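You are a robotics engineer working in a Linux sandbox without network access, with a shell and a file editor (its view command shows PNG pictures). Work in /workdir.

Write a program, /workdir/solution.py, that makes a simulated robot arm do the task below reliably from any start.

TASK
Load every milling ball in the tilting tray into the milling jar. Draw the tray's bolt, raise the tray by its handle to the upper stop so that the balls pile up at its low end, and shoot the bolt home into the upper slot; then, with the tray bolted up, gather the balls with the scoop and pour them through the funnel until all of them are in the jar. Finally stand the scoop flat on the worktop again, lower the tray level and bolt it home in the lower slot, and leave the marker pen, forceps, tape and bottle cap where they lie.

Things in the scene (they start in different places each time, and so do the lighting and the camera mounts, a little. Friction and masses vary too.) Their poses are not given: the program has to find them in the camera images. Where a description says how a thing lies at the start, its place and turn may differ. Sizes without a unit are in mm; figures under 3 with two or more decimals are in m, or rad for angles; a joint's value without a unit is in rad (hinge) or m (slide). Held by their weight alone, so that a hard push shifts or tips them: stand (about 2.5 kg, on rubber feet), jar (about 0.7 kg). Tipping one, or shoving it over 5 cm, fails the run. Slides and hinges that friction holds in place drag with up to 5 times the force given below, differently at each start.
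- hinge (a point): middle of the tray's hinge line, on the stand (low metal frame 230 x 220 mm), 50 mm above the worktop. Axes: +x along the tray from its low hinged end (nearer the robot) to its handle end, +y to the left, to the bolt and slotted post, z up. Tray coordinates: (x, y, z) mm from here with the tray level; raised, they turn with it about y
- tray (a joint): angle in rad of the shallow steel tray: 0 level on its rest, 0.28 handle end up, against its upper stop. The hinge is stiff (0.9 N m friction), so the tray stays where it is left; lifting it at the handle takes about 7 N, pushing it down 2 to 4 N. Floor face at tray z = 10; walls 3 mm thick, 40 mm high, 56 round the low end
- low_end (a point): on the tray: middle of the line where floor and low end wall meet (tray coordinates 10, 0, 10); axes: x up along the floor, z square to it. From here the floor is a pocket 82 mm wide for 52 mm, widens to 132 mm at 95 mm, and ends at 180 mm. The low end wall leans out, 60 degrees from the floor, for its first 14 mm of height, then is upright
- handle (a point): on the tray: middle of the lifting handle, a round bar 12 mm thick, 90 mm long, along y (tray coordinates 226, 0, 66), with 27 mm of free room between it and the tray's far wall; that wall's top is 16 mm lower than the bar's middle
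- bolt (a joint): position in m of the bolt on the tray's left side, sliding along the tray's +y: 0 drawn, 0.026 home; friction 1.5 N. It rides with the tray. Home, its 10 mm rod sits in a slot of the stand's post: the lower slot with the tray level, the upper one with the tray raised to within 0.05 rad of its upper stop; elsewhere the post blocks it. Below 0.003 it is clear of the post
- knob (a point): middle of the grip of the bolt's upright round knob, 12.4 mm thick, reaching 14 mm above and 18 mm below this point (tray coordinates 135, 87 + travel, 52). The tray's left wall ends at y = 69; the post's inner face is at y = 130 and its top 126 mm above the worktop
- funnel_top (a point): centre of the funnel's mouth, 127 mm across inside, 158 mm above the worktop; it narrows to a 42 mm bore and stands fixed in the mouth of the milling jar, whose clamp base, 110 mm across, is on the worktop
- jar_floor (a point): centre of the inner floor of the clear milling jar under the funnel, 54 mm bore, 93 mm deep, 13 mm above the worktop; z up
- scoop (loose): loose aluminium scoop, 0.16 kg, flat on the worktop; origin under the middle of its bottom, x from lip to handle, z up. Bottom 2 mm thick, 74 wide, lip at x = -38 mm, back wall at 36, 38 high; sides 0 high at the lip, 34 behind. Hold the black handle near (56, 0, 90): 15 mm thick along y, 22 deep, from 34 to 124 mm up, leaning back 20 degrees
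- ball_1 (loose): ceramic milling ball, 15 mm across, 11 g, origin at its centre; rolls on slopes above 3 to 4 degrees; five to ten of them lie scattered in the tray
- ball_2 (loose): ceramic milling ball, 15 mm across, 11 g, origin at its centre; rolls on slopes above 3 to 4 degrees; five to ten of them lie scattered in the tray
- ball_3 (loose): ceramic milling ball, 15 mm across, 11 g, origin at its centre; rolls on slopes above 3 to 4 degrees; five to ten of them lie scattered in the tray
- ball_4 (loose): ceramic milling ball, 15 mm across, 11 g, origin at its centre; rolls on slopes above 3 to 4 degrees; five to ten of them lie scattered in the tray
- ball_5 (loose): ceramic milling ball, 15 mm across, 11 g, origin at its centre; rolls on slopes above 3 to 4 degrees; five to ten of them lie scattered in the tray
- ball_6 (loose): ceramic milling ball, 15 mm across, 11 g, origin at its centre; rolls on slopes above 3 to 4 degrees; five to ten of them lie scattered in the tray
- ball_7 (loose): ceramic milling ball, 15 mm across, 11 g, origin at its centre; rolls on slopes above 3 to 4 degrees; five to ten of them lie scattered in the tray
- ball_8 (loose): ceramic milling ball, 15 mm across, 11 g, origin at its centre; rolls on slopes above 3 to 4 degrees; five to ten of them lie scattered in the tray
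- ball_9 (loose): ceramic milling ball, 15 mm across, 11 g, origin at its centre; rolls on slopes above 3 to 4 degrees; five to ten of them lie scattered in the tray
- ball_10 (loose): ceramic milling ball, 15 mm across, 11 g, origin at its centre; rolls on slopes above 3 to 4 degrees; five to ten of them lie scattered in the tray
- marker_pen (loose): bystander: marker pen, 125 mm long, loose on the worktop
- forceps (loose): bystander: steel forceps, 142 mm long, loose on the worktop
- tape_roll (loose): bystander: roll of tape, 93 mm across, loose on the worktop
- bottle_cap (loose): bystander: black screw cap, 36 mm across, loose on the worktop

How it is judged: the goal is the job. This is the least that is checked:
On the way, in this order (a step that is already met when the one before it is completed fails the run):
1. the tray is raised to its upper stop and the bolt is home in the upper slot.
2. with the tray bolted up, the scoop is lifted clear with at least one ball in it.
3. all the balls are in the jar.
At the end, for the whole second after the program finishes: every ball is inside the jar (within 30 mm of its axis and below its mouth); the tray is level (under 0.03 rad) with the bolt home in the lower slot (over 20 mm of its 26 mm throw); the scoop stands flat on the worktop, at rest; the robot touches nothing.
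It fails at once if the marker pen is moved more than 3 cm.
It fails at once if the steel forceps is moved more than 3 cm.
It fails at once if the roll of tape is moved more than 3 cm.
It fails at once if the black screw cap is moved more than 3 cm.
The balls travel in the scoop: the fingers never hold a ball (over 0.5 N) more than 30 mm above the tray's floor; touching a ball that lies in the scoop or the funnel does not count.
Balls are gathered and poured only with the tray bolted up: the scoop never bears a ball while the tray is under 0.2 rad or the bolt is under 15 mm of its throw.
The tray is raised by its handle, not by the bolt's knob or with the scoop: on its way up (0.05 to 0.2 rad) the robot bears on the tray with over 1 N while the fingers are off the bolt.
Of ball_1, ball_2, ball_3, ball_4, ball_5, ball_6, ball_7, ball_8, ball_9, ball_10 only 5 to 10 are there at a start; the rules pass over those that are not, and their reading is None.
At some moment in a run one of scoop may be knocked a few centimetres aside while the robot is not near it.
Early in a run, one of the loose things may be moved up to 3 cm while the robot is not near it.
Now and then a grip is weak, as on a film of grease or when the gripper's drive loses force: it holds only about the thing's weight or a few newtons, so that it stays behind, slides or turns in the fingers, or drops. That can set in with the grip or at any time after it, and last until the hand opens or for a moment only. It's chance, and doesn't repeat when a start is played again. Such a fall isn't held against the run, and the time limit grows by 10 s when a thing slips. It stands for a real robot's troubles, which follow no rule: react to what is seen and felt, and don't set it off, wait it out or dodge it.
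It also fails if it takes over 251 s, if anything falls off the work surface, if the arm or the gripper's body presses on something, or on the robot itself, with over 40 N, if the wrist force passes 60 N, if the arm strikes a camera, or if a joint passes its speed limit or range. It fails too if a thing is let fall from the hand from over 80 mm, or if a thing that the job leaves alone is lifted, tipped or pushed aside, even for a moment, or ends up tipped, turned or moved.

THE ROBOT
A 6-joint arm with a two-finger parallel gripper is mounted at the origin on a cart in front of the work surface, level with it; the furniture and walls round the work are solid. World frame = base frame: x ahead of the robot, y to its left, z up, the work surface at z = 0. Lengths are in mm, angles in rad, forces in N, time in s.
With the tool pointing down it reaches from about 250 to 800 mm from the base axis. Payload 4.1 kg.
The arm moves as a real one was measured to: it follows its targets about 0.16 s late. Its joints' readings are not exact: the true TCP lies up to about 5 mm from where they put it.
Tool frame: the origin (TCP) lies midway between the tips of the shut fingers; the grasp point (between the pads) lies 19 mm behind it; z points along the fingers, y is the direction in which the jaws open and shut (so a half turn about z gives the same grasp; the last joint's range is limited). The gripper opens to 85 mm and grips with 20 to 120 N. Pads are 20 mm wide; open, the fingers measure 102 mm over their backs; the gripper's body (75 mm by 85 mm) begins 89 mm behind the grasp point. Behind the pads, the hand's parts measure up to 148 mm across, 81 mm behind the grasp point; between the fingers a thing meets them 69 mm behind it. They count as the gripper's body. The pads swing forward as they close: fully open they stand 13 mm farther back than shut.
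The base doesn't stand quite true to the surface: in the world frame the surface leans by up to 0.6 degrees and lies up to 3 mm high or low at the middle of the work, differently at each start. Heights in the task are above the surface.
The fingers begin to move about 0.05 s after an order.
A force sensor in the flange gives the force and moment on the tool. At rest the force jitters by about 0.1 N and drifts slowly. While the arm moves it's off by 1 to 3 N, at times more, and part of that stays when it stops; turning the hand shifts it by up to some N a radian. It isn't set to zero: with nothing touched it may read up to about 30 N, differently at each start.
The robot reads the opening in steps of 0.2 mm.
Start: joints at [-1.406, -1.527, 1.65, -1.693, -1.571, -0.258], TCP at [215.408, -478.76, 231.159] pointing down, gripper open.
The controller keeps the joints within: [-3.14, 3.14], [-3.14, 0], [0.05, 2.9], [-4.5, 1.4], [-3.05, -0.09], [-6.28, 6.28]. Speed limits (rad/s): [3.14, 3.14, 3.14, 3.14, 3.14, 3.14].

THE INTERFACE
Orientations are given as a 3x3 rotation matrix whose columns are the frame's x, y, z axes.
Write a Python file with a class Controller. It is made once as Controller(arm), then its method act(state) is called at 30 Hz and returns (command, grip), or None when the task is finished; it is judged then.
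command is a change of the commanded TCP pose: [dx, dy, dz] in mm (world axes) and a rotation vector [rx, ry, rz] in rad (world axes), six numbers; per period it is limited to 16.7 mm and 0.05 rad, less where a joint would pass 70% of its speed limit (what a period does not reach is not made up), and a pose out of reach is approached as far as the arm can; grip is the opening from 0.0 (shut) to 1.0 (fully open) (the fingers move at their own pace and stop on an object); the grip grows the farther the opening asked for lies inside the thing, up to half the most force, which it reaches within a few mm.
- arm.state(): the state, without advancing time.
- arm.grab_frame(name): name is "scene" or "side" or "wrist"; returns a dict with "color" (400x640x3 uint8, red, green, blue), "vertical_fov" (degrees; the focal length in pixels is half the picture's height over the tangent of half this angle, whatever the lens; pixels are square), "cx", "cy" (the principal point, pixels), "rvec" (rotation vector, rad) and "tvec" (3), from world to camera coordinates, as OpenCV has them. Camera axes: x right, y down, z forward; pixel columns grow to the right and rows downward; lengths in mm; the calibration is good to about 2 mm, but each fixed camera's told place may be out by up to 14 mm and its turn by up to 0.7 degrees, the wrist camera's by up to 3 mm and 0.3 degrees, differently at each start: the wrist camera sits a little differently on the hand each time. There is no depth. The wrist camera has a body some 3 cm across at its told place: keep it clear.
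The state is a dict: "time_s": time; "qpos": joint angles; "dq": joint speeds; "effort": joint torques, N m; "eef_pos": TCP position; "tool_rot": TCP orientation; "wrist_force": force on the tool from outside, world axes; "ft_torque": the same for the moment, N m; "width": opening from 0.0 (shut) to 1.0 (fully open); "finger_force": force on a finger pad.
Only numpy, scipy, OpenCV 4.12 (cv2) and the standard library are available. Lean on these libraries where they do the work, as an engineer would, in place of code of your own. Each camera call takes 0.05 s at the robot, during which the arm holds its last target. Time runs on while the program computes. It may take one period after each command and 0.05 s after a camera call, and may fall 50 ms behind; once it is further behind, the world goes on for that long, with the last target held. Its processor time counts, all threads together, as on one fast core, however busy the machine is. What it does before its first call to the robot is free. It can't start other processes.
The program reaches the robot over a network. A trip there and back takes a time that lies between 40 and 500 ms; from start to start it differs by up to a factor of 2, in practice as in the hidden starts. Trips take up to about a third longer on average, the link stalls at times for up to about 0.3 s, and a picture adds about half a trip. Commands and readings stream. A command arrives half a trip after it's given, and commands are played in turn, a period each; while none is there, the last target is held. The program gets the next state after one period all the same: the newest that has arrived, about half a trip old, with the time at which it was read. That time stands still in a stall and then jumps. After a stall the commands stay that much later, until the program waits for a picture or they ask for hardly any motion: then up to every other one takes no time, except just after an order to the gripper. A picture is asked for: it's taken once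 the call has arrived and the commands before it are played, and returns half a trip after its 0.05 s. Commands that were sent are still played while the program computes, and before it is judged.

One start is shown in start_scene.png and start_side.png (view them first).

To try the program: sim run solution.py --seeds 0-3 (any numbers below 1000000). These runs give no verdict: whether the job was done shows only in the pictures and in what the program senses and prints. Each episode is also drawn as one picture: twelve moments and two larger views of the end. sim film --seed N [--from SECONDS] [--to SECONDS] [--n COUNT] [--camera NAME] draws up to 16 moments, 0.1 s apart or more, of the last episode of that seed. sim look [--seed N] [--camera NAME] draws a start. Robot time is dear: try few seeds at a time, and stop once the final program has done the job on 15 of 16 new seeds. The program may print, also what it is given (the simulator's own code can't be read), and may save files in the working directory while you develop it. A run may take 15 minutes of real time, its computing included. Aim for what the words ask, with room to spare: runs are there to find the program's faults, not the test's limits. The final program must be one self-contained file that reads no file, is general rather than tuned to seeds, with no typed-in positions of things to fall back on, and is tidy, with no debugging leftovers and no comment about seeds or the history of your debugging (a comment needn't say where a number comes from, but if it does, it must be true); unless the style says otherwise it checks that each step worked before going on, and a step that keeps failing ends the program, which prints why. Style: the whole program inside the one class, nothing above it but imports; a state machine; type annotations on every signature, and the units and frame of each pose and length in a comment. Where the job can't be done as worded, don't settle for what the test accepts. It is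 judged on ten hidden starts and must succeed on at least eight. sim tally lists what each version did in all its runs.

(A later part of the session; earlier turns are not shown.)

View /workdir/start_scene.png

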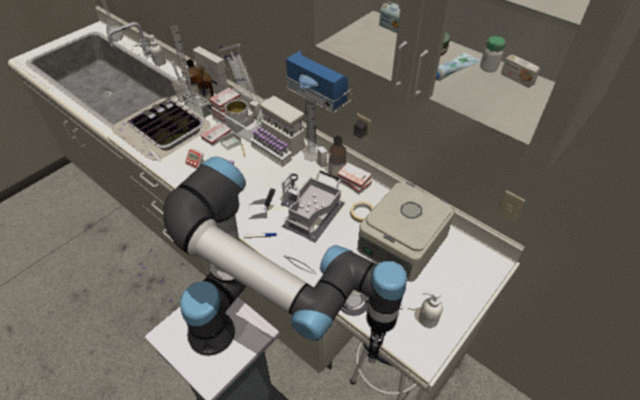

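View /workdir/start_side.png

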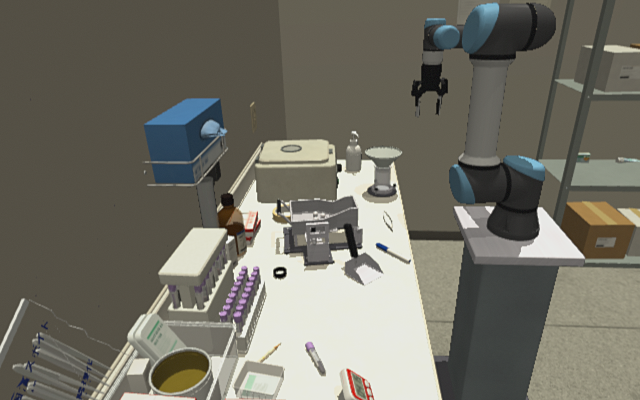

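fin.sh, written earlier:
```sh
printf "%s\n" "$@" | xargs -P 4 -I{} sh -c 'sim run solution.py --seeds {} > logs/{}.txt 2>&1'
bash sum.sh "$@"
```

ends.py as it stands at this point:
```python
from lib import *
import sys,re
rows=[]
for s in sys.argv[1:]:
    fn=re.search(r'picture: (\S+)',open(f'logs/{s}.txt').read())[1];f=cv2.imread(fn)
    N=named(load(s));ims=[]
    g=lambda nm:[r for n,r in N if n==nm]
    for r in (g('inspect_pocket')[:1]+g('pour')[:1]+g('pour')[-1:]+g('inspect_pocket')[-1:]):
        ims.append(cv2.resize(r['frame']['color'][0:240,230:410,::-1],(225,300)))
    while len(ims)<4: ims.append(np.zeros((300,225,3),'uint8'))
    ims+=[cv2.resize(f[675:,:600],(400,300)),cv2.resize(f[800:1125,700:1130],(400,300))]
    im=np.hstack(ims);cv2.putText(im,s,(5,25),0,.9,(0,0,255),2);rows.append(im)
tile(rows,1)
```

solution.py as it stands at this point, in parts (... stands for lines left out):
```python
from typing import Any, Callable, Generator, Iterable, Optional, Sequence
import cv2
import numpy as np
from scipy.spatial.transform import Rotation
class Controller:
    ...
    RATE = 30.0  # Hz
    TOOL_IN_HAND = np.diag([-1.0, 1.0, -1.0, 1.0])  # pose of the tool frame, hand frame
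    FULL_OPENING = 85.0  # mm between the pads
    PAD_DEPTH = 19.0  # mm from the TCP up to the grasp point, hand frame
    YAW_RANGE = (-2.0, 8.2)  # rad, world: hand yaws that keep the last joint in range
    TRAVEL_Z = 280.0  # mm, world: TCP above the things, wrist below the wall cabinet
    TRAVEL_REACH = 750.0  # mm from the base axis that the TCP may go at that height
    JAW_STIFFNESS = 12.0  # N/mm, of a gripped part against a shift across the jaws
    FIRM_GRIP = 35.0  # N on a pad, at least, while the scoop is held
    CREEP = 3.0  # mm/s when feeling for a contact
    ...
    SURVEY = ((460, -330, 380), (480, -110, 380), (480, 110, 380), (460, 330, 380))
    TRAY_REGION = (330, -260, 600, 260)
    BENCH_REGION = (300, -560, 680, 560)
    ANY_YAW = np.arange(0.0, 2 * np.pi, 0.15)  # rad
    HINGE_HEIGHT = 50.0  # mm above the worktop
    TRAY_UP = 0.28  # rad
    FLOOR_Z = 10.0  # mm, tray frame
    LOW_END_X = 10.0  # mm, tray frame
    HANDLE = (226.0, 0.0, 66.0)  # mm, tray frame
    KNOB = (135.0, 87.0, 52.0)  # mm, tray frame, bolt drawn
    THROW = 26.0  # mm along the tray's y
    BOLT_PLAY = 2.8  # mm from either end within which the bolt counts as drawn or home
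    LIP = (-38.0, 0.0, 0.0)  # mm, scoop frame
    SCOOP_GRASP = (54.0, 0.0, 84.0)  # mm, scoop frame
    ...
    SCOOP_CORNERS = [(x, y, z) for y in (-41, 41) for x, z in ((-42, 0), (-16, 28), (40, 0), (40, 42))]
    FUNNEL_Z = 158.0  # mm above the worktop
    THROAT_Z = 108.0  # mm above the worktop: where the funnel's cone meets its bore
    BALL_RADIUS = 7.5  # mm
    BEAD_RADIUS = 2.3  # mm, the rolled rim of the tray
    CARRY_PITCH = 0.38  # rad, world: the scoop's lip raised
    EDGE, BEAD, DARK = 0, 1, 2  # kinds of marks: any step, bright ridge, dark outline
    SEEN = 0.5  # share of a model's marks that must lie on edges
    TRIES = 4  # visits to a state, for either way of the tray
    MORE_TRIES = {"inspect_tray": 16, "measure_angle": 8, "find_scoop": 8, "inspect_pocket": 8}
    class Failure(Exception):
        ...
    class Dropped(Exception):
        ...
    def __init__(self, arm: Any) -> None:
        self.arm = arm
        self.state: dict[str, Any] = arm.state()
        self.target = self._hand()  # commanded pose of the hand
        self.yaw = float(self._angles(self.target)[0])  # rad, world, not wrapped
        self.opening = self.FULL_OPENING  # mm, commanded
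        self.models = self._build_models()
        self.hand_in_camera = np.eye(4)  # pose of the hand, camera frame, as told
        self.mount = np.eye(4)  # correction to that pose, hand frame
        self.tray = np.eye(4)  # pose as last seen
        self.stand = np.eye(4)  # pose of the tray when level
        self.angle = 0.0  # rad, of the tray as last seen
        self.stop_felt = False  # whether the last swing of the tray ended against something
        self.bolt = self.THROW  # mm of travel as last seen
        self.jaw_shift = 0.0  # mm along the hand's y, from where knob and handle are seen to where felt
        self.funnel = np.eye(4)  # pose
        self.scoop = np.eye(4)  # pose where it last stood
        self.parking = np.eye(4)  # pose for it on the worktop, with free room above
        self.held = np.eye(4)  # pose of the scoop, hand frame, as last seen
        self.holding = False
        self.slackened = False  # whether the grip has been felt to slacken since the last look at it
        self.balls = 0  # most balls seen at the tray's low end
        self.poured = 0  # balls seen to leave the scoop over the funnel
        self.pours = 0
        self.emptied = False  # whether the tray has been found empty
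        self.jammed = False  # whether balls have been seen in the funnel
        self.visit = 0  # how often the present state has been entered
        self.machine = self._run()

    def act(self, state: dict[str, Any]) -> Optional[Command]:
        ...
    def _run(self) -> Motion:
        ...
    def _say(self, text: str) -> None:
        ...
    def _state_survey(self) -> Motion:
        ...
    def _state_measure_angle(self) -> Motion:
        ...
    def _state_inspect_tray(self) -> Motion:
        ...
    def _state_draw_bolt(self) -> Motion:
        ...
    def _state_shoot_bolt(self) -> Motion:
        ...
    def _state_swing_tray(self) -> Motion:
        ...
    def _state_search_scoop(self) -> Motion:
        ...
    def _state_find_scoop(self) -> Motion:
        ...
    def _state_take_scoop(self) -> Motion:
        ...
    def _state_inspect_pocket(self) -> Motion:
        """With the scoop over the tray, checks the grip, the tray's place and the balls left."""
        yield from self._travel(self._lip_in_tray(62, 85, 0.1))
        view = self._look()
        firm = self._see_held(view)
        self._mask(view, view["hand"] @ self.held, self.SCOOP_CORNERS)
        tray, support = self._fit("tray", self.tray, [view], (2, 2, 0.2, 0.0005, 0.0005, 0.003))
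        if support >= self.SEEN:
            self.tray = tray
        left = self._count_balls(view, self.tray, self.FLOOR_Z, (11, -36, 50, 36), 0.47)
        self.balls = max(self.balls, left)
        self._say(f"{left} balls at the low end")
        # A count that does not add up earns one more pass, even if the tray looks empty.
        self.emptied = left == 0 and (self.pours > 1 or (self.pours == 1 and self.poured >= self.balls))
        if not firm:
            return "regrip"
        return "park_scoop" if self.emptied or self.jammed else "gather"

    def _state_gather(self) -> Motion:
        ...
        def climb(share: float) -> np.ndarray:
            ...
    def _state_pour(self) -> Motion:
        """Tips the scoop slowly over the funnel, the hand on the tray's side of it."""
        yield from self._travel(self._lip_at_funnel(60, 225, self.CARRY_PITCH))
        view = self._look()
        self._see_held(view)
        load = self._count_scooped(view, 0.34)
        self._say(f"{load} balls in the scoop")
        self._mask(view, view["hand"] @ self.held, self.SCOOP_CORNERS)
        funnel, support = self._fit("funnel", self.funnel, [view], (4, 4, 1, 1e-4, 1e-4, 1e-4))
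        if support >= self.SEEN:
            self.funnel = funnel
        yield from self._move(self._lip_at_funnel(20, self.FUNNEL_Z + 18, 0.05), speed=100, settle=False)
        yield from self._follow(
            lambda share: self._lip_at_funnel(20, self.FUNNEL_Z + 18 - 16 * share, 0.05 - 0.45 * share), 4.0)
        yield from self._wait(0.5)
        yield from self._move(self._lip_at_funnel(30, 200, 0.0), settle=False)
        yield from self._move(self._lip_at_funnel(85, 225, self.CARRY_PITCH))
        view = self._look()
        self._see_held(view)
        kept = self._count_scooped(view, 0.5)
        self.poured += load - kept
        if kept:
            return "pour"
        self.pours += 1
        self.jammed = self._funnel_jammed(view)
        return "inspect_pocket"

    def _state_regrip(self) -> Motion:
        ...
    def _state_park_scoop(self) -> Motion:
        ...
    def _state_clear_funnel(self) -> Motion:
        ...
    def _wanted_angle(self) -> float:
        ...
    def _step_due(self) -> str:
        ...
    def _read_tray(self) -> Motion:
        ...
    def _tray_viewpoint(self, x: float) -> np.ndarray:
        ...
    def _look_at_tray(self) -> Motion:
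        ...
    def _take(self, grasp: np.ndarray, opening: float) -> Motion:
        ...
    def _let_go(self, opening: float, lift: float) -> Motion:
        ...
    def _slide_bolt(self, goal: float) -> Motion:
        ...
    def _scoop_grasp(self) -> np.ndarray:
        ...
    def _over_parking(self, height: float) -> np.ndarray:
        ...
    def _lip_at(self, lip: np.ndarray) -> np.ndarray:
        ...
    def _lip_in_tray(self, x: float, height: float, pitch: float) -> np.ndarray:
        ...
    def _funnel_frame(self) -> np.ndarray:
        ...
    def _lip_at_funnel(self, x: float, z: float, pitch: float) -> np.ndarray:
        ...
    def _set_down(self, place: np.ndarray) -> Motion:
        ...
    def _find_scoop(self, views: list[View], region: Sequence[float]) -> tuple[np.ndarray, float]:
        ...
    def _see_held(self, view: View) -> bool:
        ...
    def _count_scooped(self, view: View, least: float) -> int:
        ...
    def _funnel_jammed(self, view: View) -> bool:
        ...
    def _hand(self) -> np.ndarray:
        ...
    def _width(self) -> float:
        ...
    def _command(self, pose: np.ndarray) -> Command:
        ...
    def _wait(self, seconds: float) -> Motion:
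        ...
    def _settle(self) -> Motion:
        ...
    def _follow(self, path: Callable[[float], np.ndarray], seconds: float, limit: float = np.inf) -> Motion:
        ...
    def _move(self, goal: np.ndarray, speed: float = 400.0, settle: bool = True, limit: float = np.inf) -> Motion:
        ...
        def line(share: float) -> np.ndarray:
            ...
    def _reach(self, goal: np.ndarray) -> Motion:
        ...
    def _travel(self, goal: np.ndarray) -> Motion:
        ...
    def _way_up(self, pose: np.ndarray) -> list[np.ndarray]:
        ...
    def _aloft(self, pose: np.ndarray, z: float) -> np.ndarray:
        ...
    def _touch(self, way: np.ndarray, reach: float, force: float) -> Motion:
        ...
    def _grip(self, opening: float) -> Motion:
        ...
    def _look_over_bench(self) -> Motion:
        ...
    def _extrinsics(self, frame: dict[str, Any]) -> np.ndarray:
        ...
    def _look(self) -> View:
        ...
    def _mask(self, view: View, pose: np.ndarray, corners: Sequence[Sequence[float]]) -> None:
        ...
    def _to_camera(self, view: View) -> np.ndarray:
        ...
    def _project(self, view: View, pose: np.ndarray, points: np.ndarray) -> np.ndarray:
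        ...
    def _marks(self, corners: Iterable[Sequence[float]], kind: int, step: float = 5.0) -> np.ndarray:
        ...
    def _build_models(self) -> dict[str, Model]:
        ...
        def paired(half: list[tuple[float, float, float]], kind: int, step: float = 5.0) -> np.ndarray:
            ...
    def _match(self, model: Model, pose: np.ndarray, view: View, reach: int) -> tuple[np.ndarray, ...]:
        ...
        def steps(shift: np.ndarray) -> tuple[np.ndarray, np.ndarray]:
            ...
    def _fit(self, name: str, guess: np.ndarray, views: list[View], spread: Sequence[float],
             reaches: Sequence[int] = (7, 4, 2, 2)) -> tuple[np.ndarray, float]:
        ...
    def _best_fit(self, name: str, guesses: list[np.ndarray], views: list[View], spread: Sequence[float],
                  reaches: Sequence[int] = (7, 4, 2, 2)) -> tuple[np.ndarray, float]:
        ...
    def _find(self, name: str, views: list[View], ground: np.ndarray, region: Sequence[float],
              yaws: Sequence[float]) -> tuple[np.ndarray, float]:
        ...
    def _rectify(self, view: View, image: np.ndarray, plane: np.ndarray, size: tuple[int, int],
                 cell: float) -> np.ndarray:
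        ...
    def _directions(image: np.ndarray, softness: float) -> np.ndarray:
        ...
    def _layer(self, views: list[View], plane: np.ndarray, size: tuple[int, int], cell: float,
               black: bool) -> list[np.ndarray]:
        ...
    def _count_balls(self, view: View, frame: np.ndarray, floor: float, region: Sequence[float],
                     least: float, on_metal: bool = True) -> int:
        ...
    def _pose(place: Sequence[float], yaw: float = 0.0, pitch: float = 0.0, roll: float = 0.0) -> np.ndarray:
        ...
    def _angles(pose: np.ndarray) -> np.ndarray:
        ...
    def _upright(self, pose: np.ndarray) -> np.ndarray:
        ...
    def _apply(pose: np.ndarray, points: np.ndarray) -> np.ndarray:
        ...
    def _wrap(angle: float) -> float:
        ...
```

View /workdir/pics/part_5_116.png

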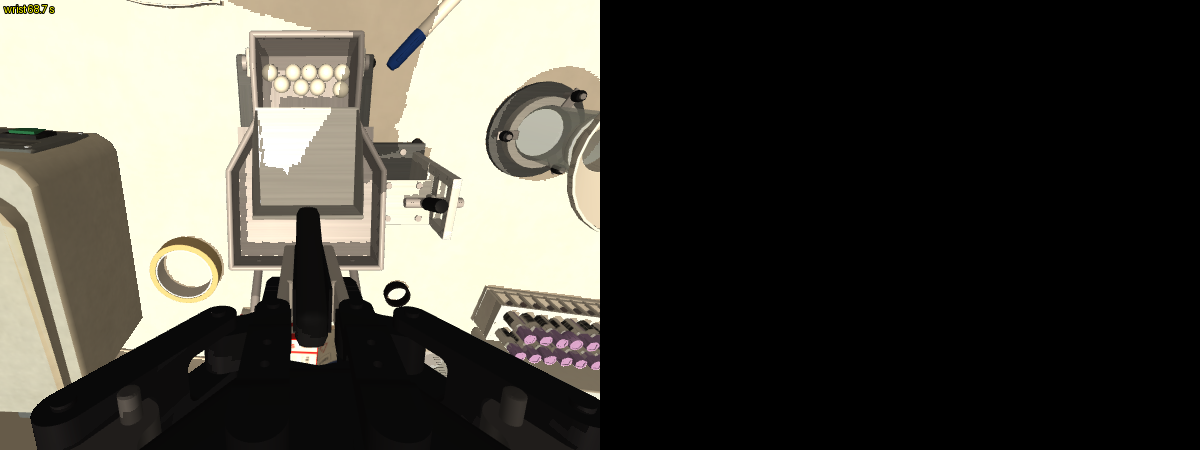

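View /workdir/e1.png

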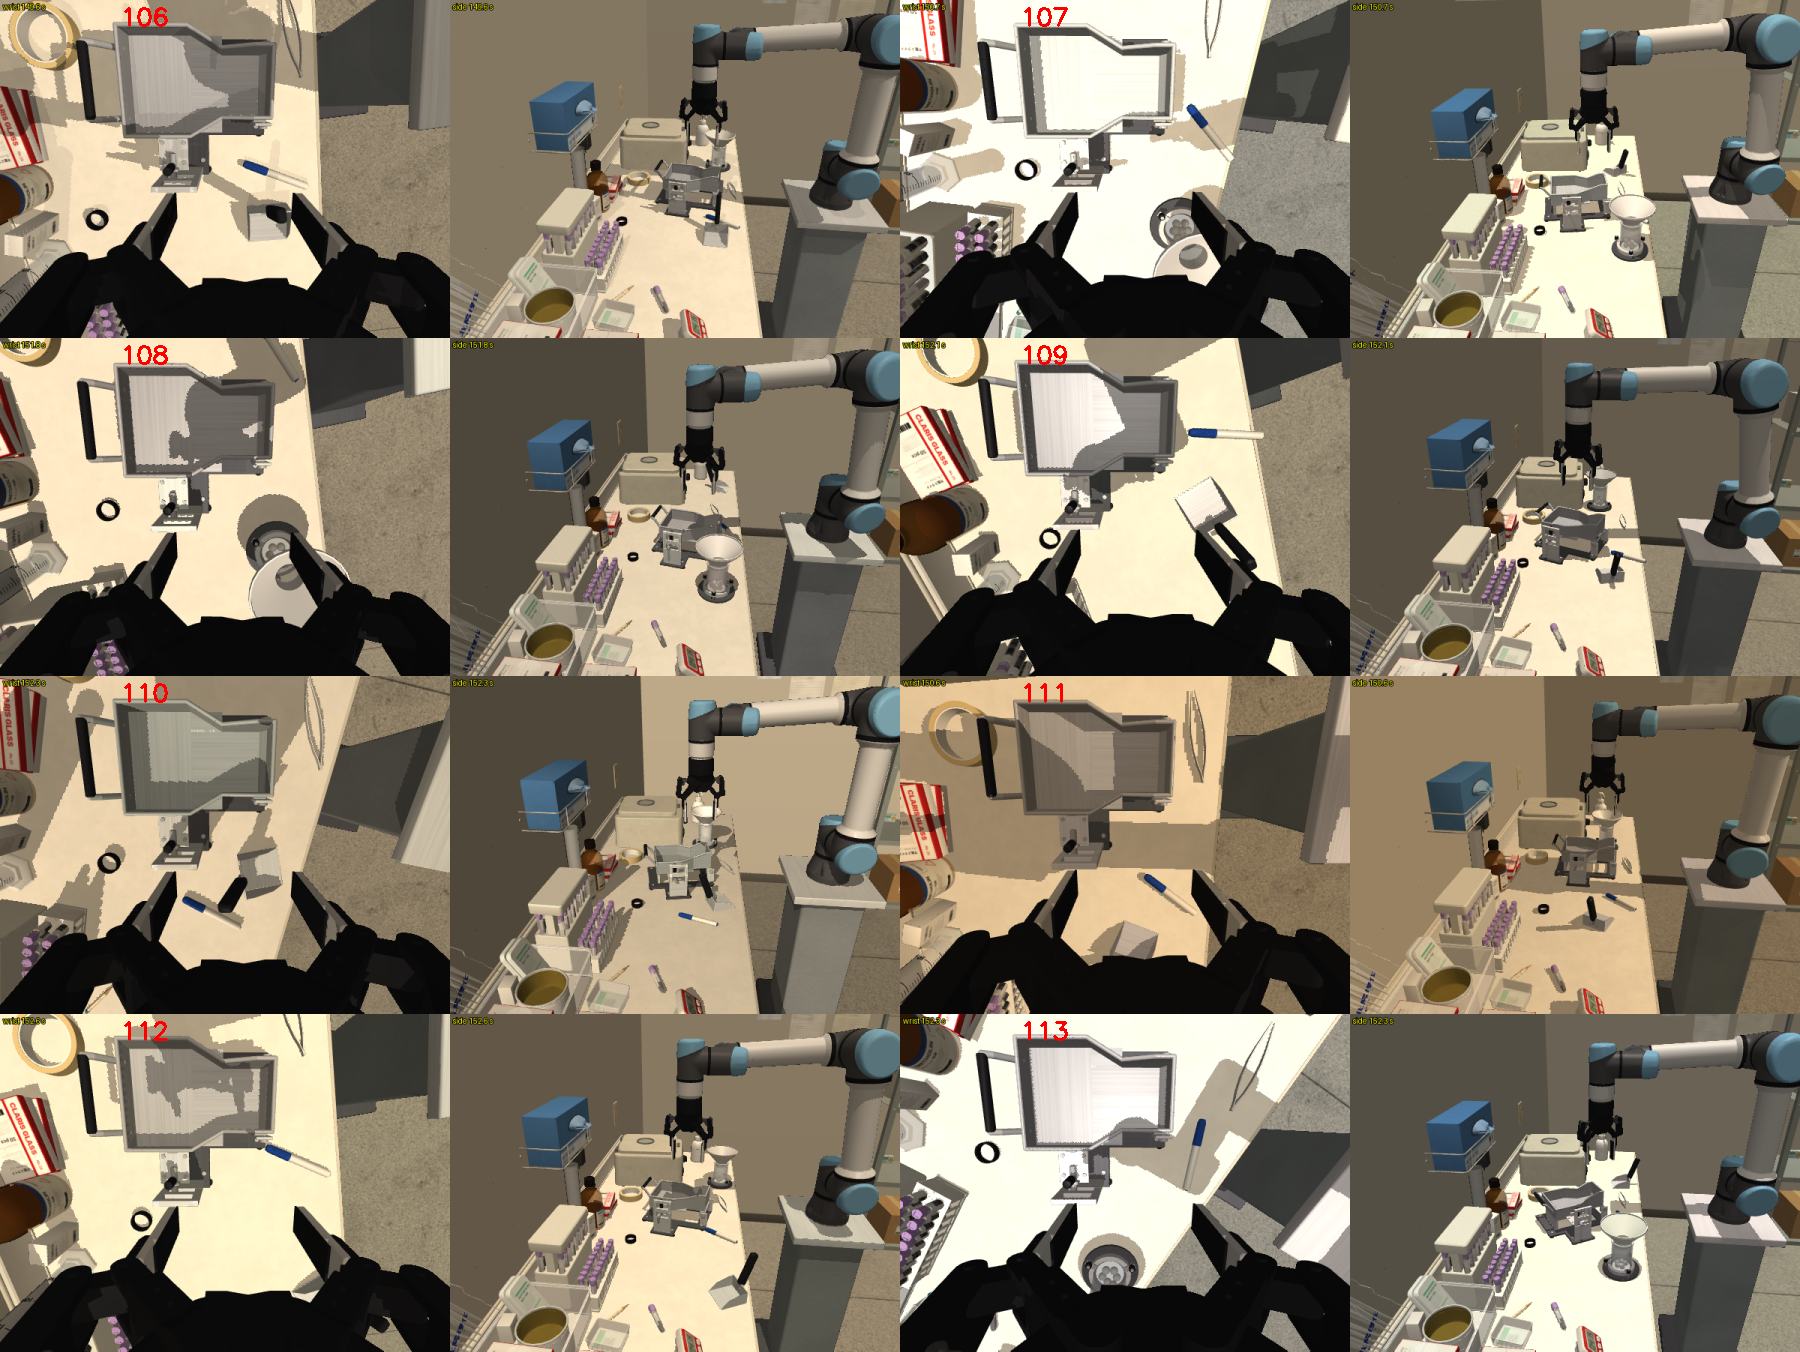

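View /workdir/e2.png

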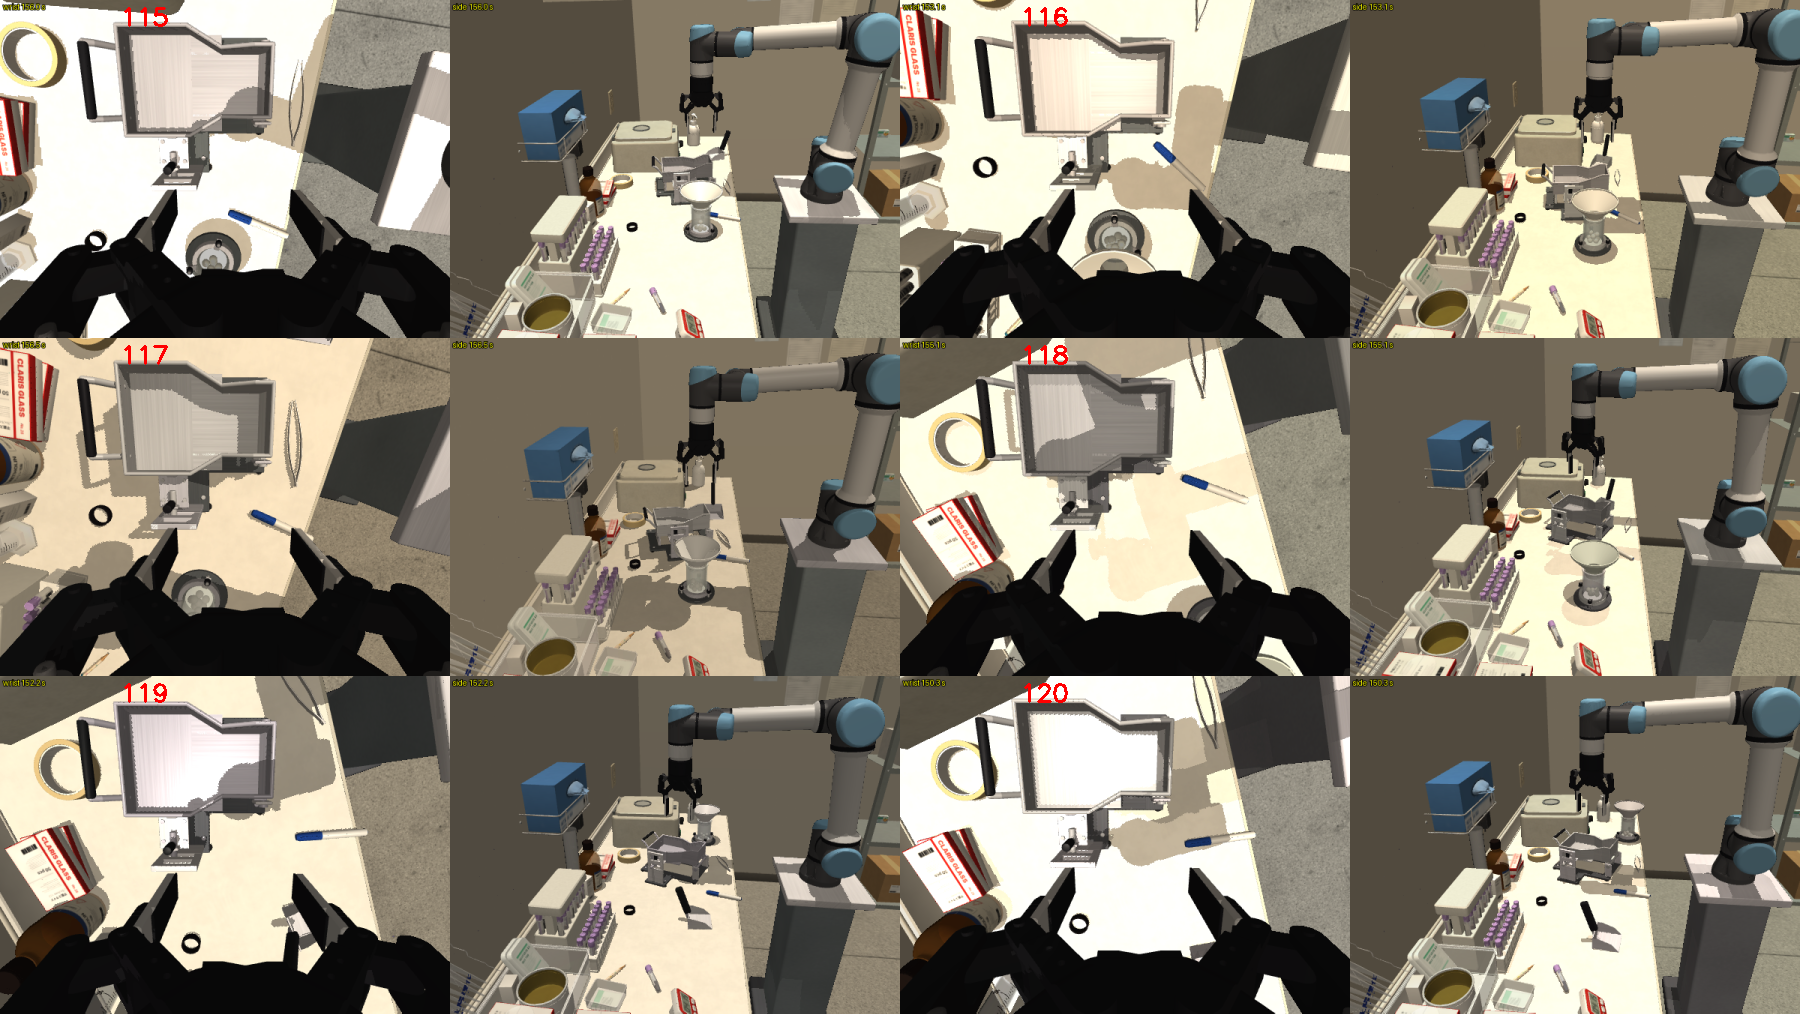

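```bash
cd /workdir && cp solution.py v22.py && python3 - <<'E'
s=open('solution.py').read()
def rep(a,b):
    global s
    assert s.count(a)==1,a
    s=s.replace(a,b)
rep("""        self.pours = 0
""","""        self.pours = 0
        self.in_vain = 0  # passes in a row that brought up no ball
""")
rep('''checks the grip, the tray's place and the balls left."""
        yield from self._travel(self._lip_in_tray(62, 85, 0.1))
''','''checks the grip, the tray's place and the balls left.

        A patch of light among the hand's shadows can pass for a ball. So each pass in vain moves
        the viewpoint, and two of them outweigh a single ball seen.
        """
        yield from self._travel(self._lip_in_tray(62 + 15 * self.in_vain, 85, 0.1))
''')
rep("""        # A count that does not add up earns one more pass, even if the tray looks empty.
        self.emptied = left == 0 and (""","""        clear = left == 0 or (left == 1 and self.in_vain >= 2)
        # A count that does not add up earns one more pass, even if the tray looks empty.
        self.emptied = clear and (""")
rep("""        self.pours += 1
""","""        self.pours += 1
        self.in_vain = 0 if load else self.in_vain + 1
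""")
open('solution.py','w').write(s)
E
diff v22.py solution.py; awk 'length>120' solution.py; bash fin.sh 114 121 122
```

```text
101a102
>         self.in_vain = 0  # passes in a row that brought up no ball
265,266c266,271
<         """With the scoop over the tray, checks the grip, the tray's place and the balls left."""
<         yield from self._travel(self._lip_in_tray(62, 85, 0.1))
---
>         """With the scoop over the tray, checks the grip, the tray's place and the balls left.
> 
>         A patch of light among the hand's shadows can pass for a ball. So each pass in vain moves
>         the viewpoint, and two of them outweigh a single ball seen.
>         """
>         yield from self._travel(self._lip_in_tray(62 + 15 * self.in_vain, 85, 0.1))
275a281
>         clear = left == 0 or (left == 1 and self.in_vain >= 2)
277c283
<         self.emptied = left == 0 and (self.pours > 1 or (self.pours == 1 and self.poured >= self.balls))
---
>         self.emptied = clear and (self.pours > 1 or (self.pours == 1 and self.poured >= self.balls))
336a343
>         self.in_vain = 0 if load else self.in_vain + 1
seed 114: ran (179.59 s, 2.51 s of it while the program computed)
  peaks (forces smoothed over 0.04 s; joint_speed as a share of its limit): {'wrist_N': 13.54, 'joint_speed': 0.56}
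0.0:survey|17.0:bolt at 23.6 mm|17.0:draw_bolt|26.1:bolt at 0.2 mm|26.1:swing_tray|36.0:measure_angle|38.8:tray at 0.287 rad|39.5:bolt at 0.4 mm|39.5:shoot_bolt|48.9:bolt at 26.0 mm|48.9:find_scoop|55.0:the scoop has moved|55.0:find_scoop|60.6:take_scoop|65.7:inspect_pocket|68.6:4 balls at the low end|68.6:gather|82.6:pour|86.3:5 balls in the scoop|93.9:inspect_pocket|97.3:3 balls at the low end|97.3:gather|111.2:pour|114.7:0 balls in the scoop|122.3:inspect_pocket|125.7:0 balls at the low end|125.7:park_scoop|145.1:bolt at 26.1 mm|145.1:draw_bolt|154.2:bolt at 0.5 mm|154.2:swing_tray|165.1:measure_angle|167.9:tray at 0.008 rad|168.5:bolt at 0.4 mm|168.5:shoot_bolt|178.0:bolt at 26.4 mm|178.0:done: counted 4 balls in the tray and 5 poured|

seed 114 drawn, picture: /workdir/pics/film_58_114.png
seed 121: ran (153.68 s, 1.86 s of it while the program computed)
  peaks (forces smoothed over 0.04 s; joint_speed as a share of its limit): {'wrist_N': 14.13, 'joint_speed': 0.59}
0.0:survey|17.1:bolt at 25.1 mm|17.1:draw_bolt|26.1:bolt at 0.7 mm|26.1:swing_tray|35.6:measure_angle|38.3:tray at 0.285 rad|38.8:bolt at 0.7 mm|38.8:shoot_bolt|48.4:bolt at 27.1 mm|48.4:find_scoop|53.8:the scoop has moved|53.8:find_scoop|59.1:take_scoop|64.1:inspect_pocket|69.0:6 balls at the low end|69.0:gather|82.9:pour|87.5:6 balls in the scoop|95.0:inspect_pocket|99.2:0 balls at the low end|99.2:park_scoop|119.3:bolt at 26.9 mm|119.3:draw_bolt|128.3:bolt at 0.6 mm|128.3:swing_tray|139.1:measure_angle|141.9:tray at 0.006 rad|142.5:bolt at 0.7 mm|142.5:shoot_bolt|152.1:bolt at 27.0 mm|152.1:done: counted 6 balls in the tray and 6 poured|

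seed 121 drawn, picture: /workdir/pics/film_56_121.png
seed 122: ran (150.47 s, 2.02 s of it while the program computed)
  peaks (forces smoothed over 0.04 s; joint_speed as a share of its limit): {'wrist_N': 17.3, 'joint_speed': 0.59}
0.0:survey|16.4:bolt at 25.7 mm|16.4:draw_bolt|26.1:bolt at 0.7 mm|26.1:swing_tray|35.9:measure_angle|38.7:tray at 0.289 rad|39.3:bolt at 0.5 mm|39.3:shoot_bolt|49.2:bolt at 26.4 mm|49.2:find_scoop|53.8:the scoop has moved|53.8:find_scoop|59.2:take_scoop|63.9:inspect_pocket|67.3:10 balls at the low end|67.3:gather|81.2:pour|85.6:10 balls in the scoop|93.2:inspect_pocket|97.4:0 balls at the low end|97.4:park_scoop|115.1:bolt at 26.3 mm|115.1:draw_bolt|124.4:bolt at 0.4 mm|124.4:swing_tray|135.6:measure_angle|138.5:tray at 0.009 rad|139.0:bolt at 0.8 mm|139.0:shoot_bolt|148.8:bolt at 27.1 mm|148.8:done: counted 10 balls in the tray and 10 poured|

seed 122 drawn, picture: /workdir/pics/film_57_122.png
```

```bash
cd /workdir && python3 - <<'E'
import cv2,glob,numpy as np
rows=[]
for s in (114,121,122):
    im=cv2.imread(sorted(glob.glob(f'pics/film_*_{s}.png'))[-1])[675:];cv2.putText(im,str(s),(120,25),0,.8,(0,0,255),2);rows.append(im)
cv2.imwrite('e1.png',np.vstack(rows))
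E
sim tally | tail -5; grep -nE "DBG|seed|open\(|pickle" solution.py; grep -c "has moved" logs/1{05,06,07,08,09,10,11,12,13,14,15,16,17,18,19,20,21,22}.txt | grep -vc ":0"; grep -l "weak grip\|dropped" logs/1[0-2][0-9].txt
```

View /workdir/e1.png

```text
version 20, devs/dev14.py: 1 runs, on seeds 14; peak wrist force 18 N, highest fall 91 mm, largest shift of a thing to be left alone 0 mm
version 21, solution.py: 4 runs, on seeds 101-104; peak wrist force 63 N, highest fall 114 mm, largest shift of a thing to be left alone 0 mm
version 22, devs/dev102.py: 1 runs, on seeds 102; peak wrist force 49 N, highest fall 105 mm, largest shift of a thing to be left alone 0 mm
version 23, solution.py: 16 runs, on seeds 105-120; peak wrist force 21 N, highest fall 133 mm, largest shift of a thing to be left alone 2 mm
version 24, solution.py as it stands: 3 runs, on seeds 114,121-122; peak wrist force 17 N, highest fall 110 mm, largest shift of a thing to be left alone 0 mm
12
logs/105.txt
```

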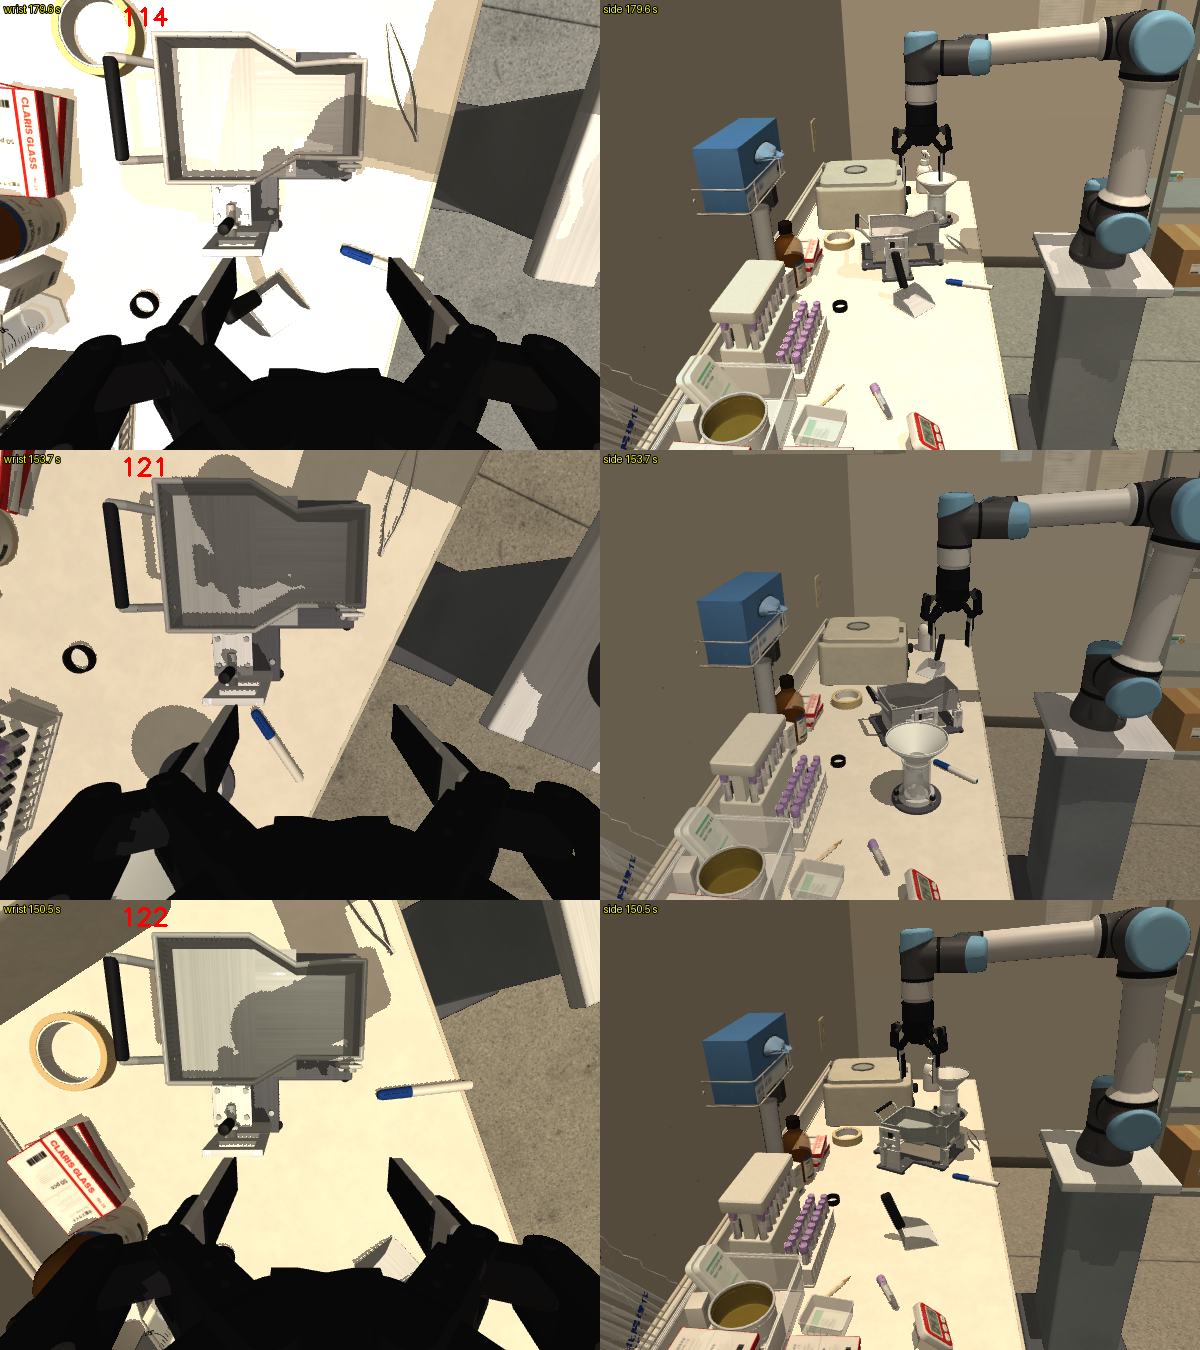

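```bash
cd /workdir && cat > df.py <<'E'
import subprocess,re,cv2,numpy as np
T=[]
for s in [x for x in range(105,121) if x!=114]:
    end=float(re.search(r'ran \(([\d.]+)',open(f'logs/{s}.txt').read())[1])
    out=subprocess.run(f'sim film --seed {s} --from 16.5 --to {end-1} --n 2 --camera side',shell=True,capture_output=True,text=True).stdout
    im=cv2.imread(out.split()[-1]);a,b=im[:450,:600],im[:450,600:]
    d=cv2.absdiff(a,b).max(2)
    v=(a*0.6).astype('uint8');v[d>25]=(0,0,255)
    v=cv2.resize(v[200:380,200:440],None,fx=1.6,fy=1.6);cv2.putText(v,str(s),(5,20),0,.7,(0,255,0),2);T.append(v)
T.append(T[0]*0)
cv2.imwrite('e1.png',np.vstack([np.hstack(T[i:i+4]) for i in range(0,16,4)]))
E
python3 df.py
```

View /workdir/e1.png

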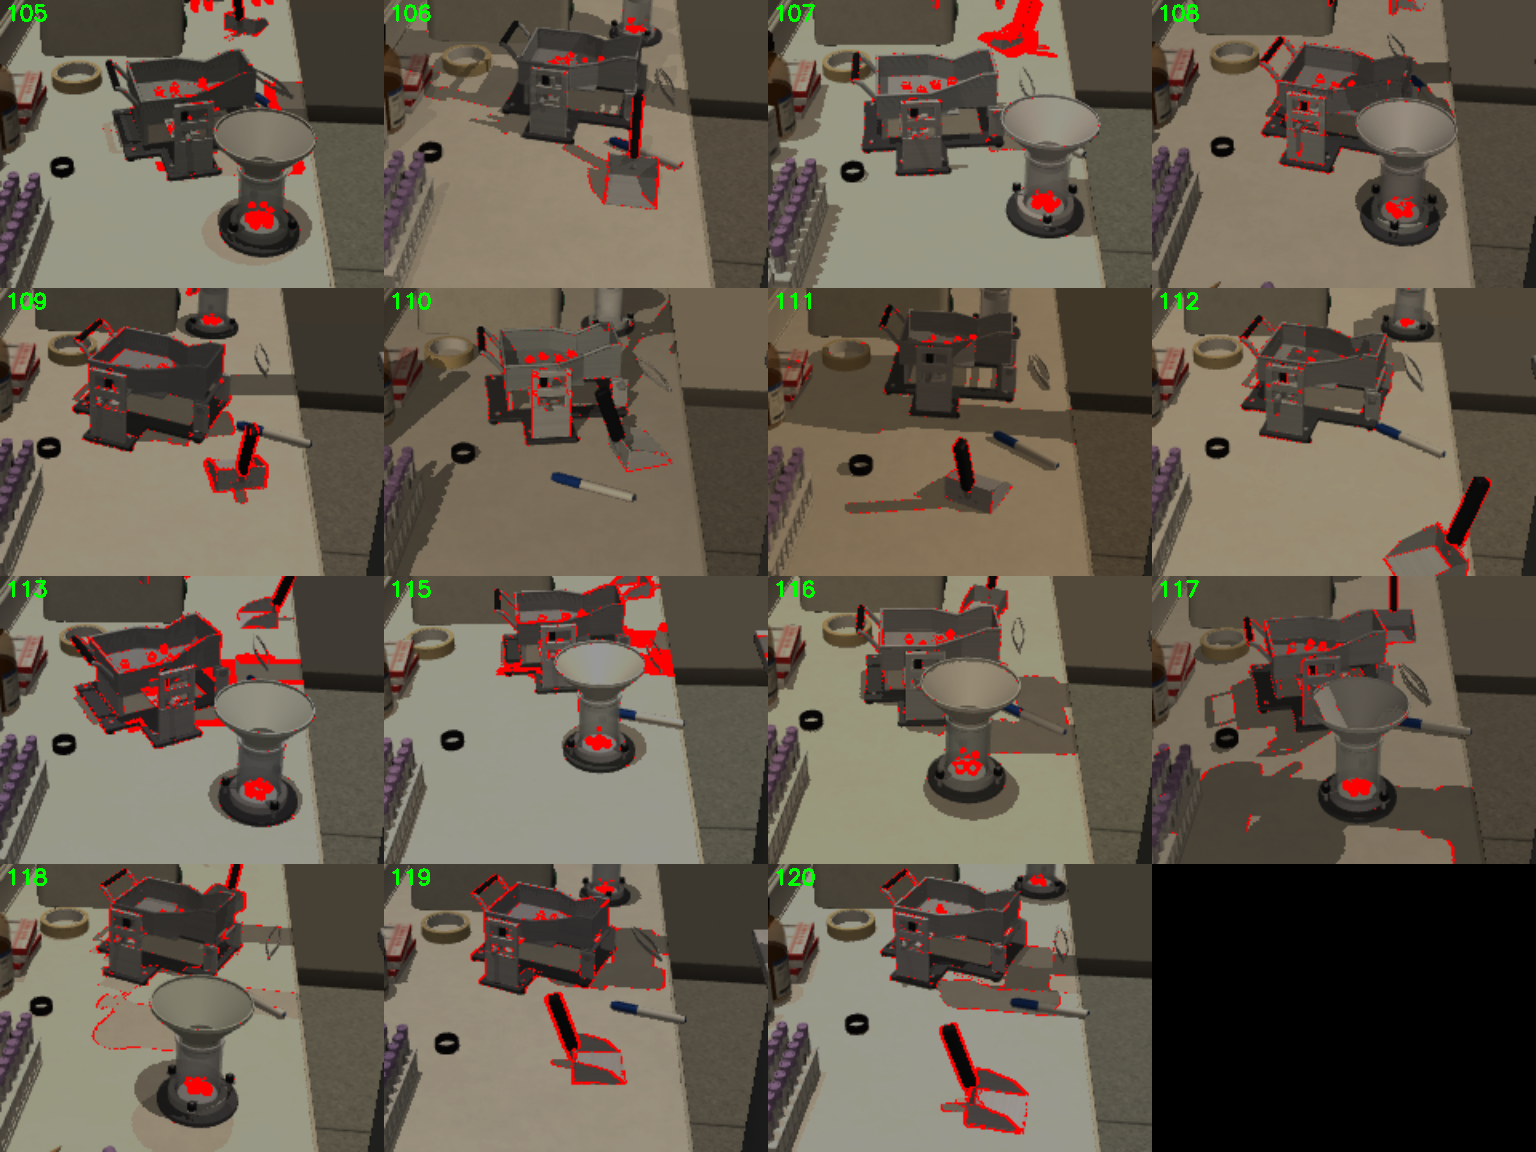

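```bash
cd /workdir && python3 - <<'E'
import subprocess,re,cv2,numpy as np
T=[]
for s in (115,105,113):
    end=float(re.search(r'ran \(([\d.]+)',open(f'logs/{s}.txt').read())[1])
    out=subprocess.run(f'sim film --seed {s} --from 14 --to {end-1} --n 2 --camera scene',shell=True,capture_output=True,text=True).stdout
    im=cv2.imread(out.split()[-1]);a,b=im[:450,:600],im[:450,600:]
    d=cv2.absdiff(a,b).max(2);v=(a*0.6).astype('uint8');v[d>25]=(0,0,255)
    T.append(np.hstack([cv2.resize(x[190:360,210:400],None,fx=2.6,fy=2.6) for x in (a,b,v)]))
cv2.imwrite('e1.png',np.vstack(T))
E
```

View /workdir/e1.png

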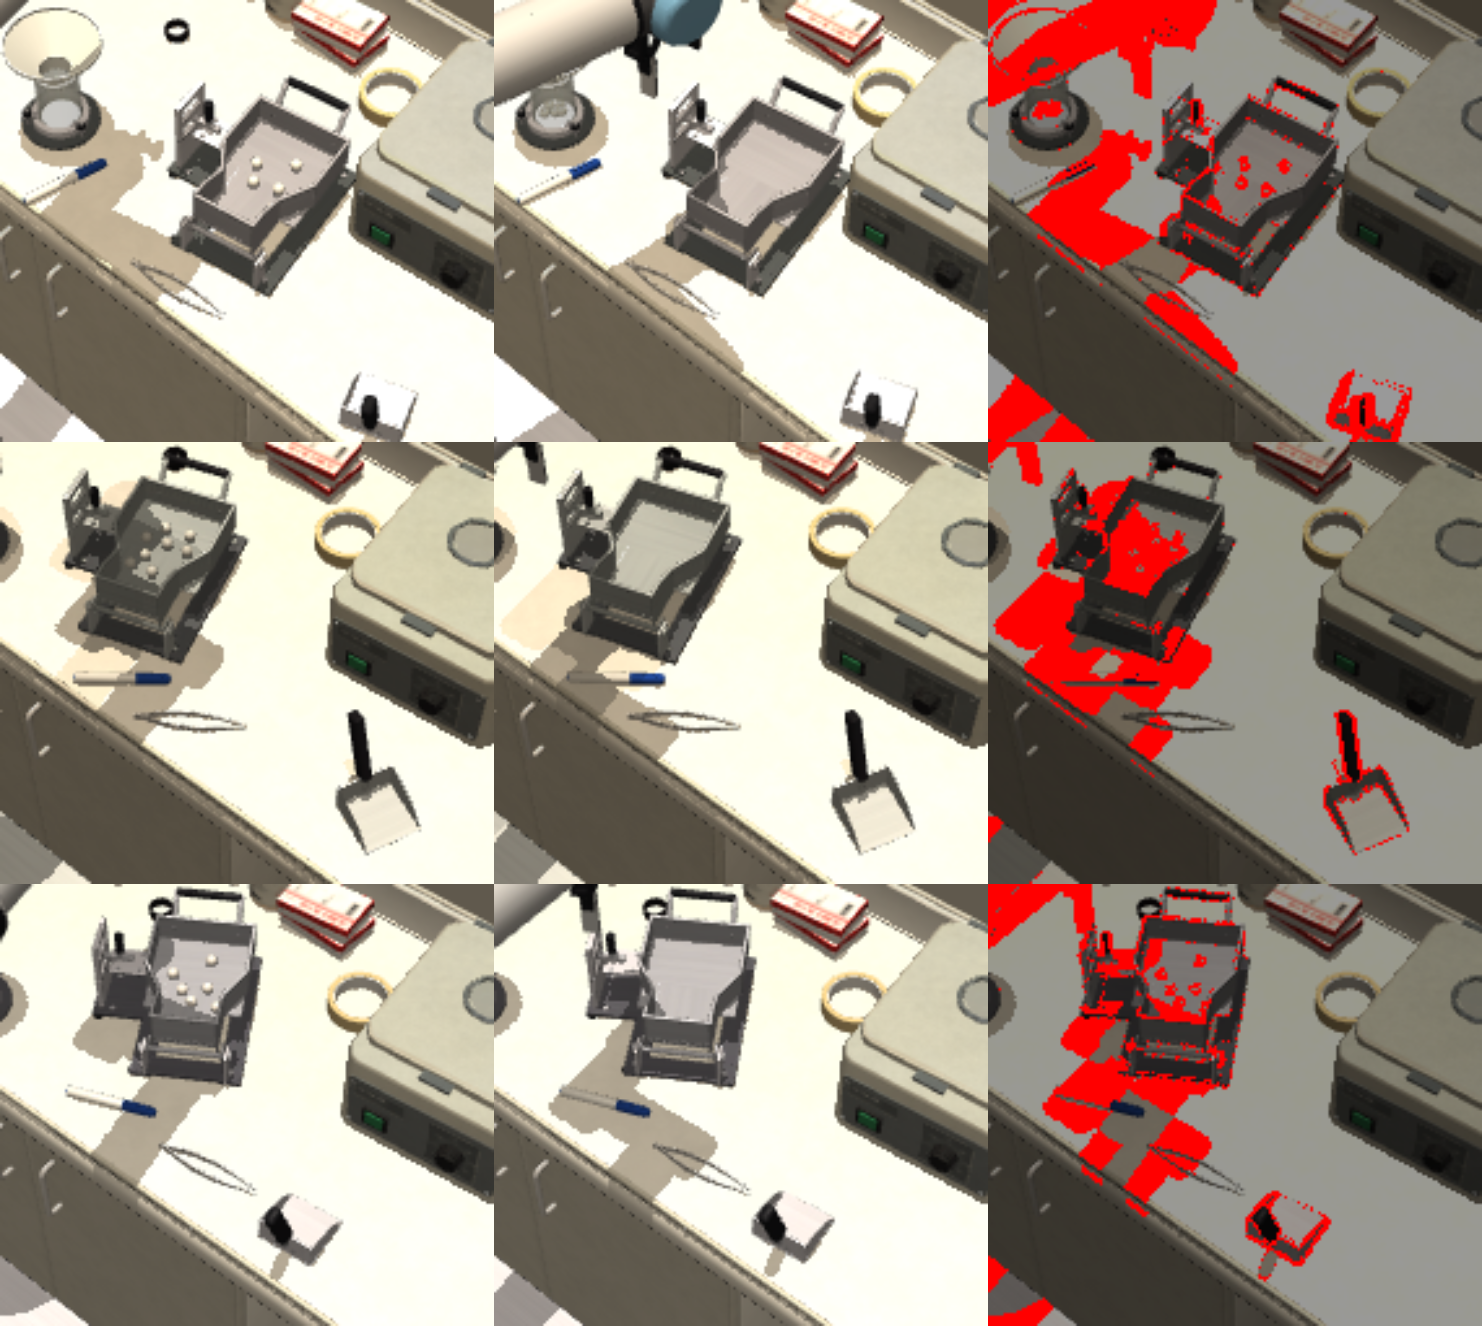

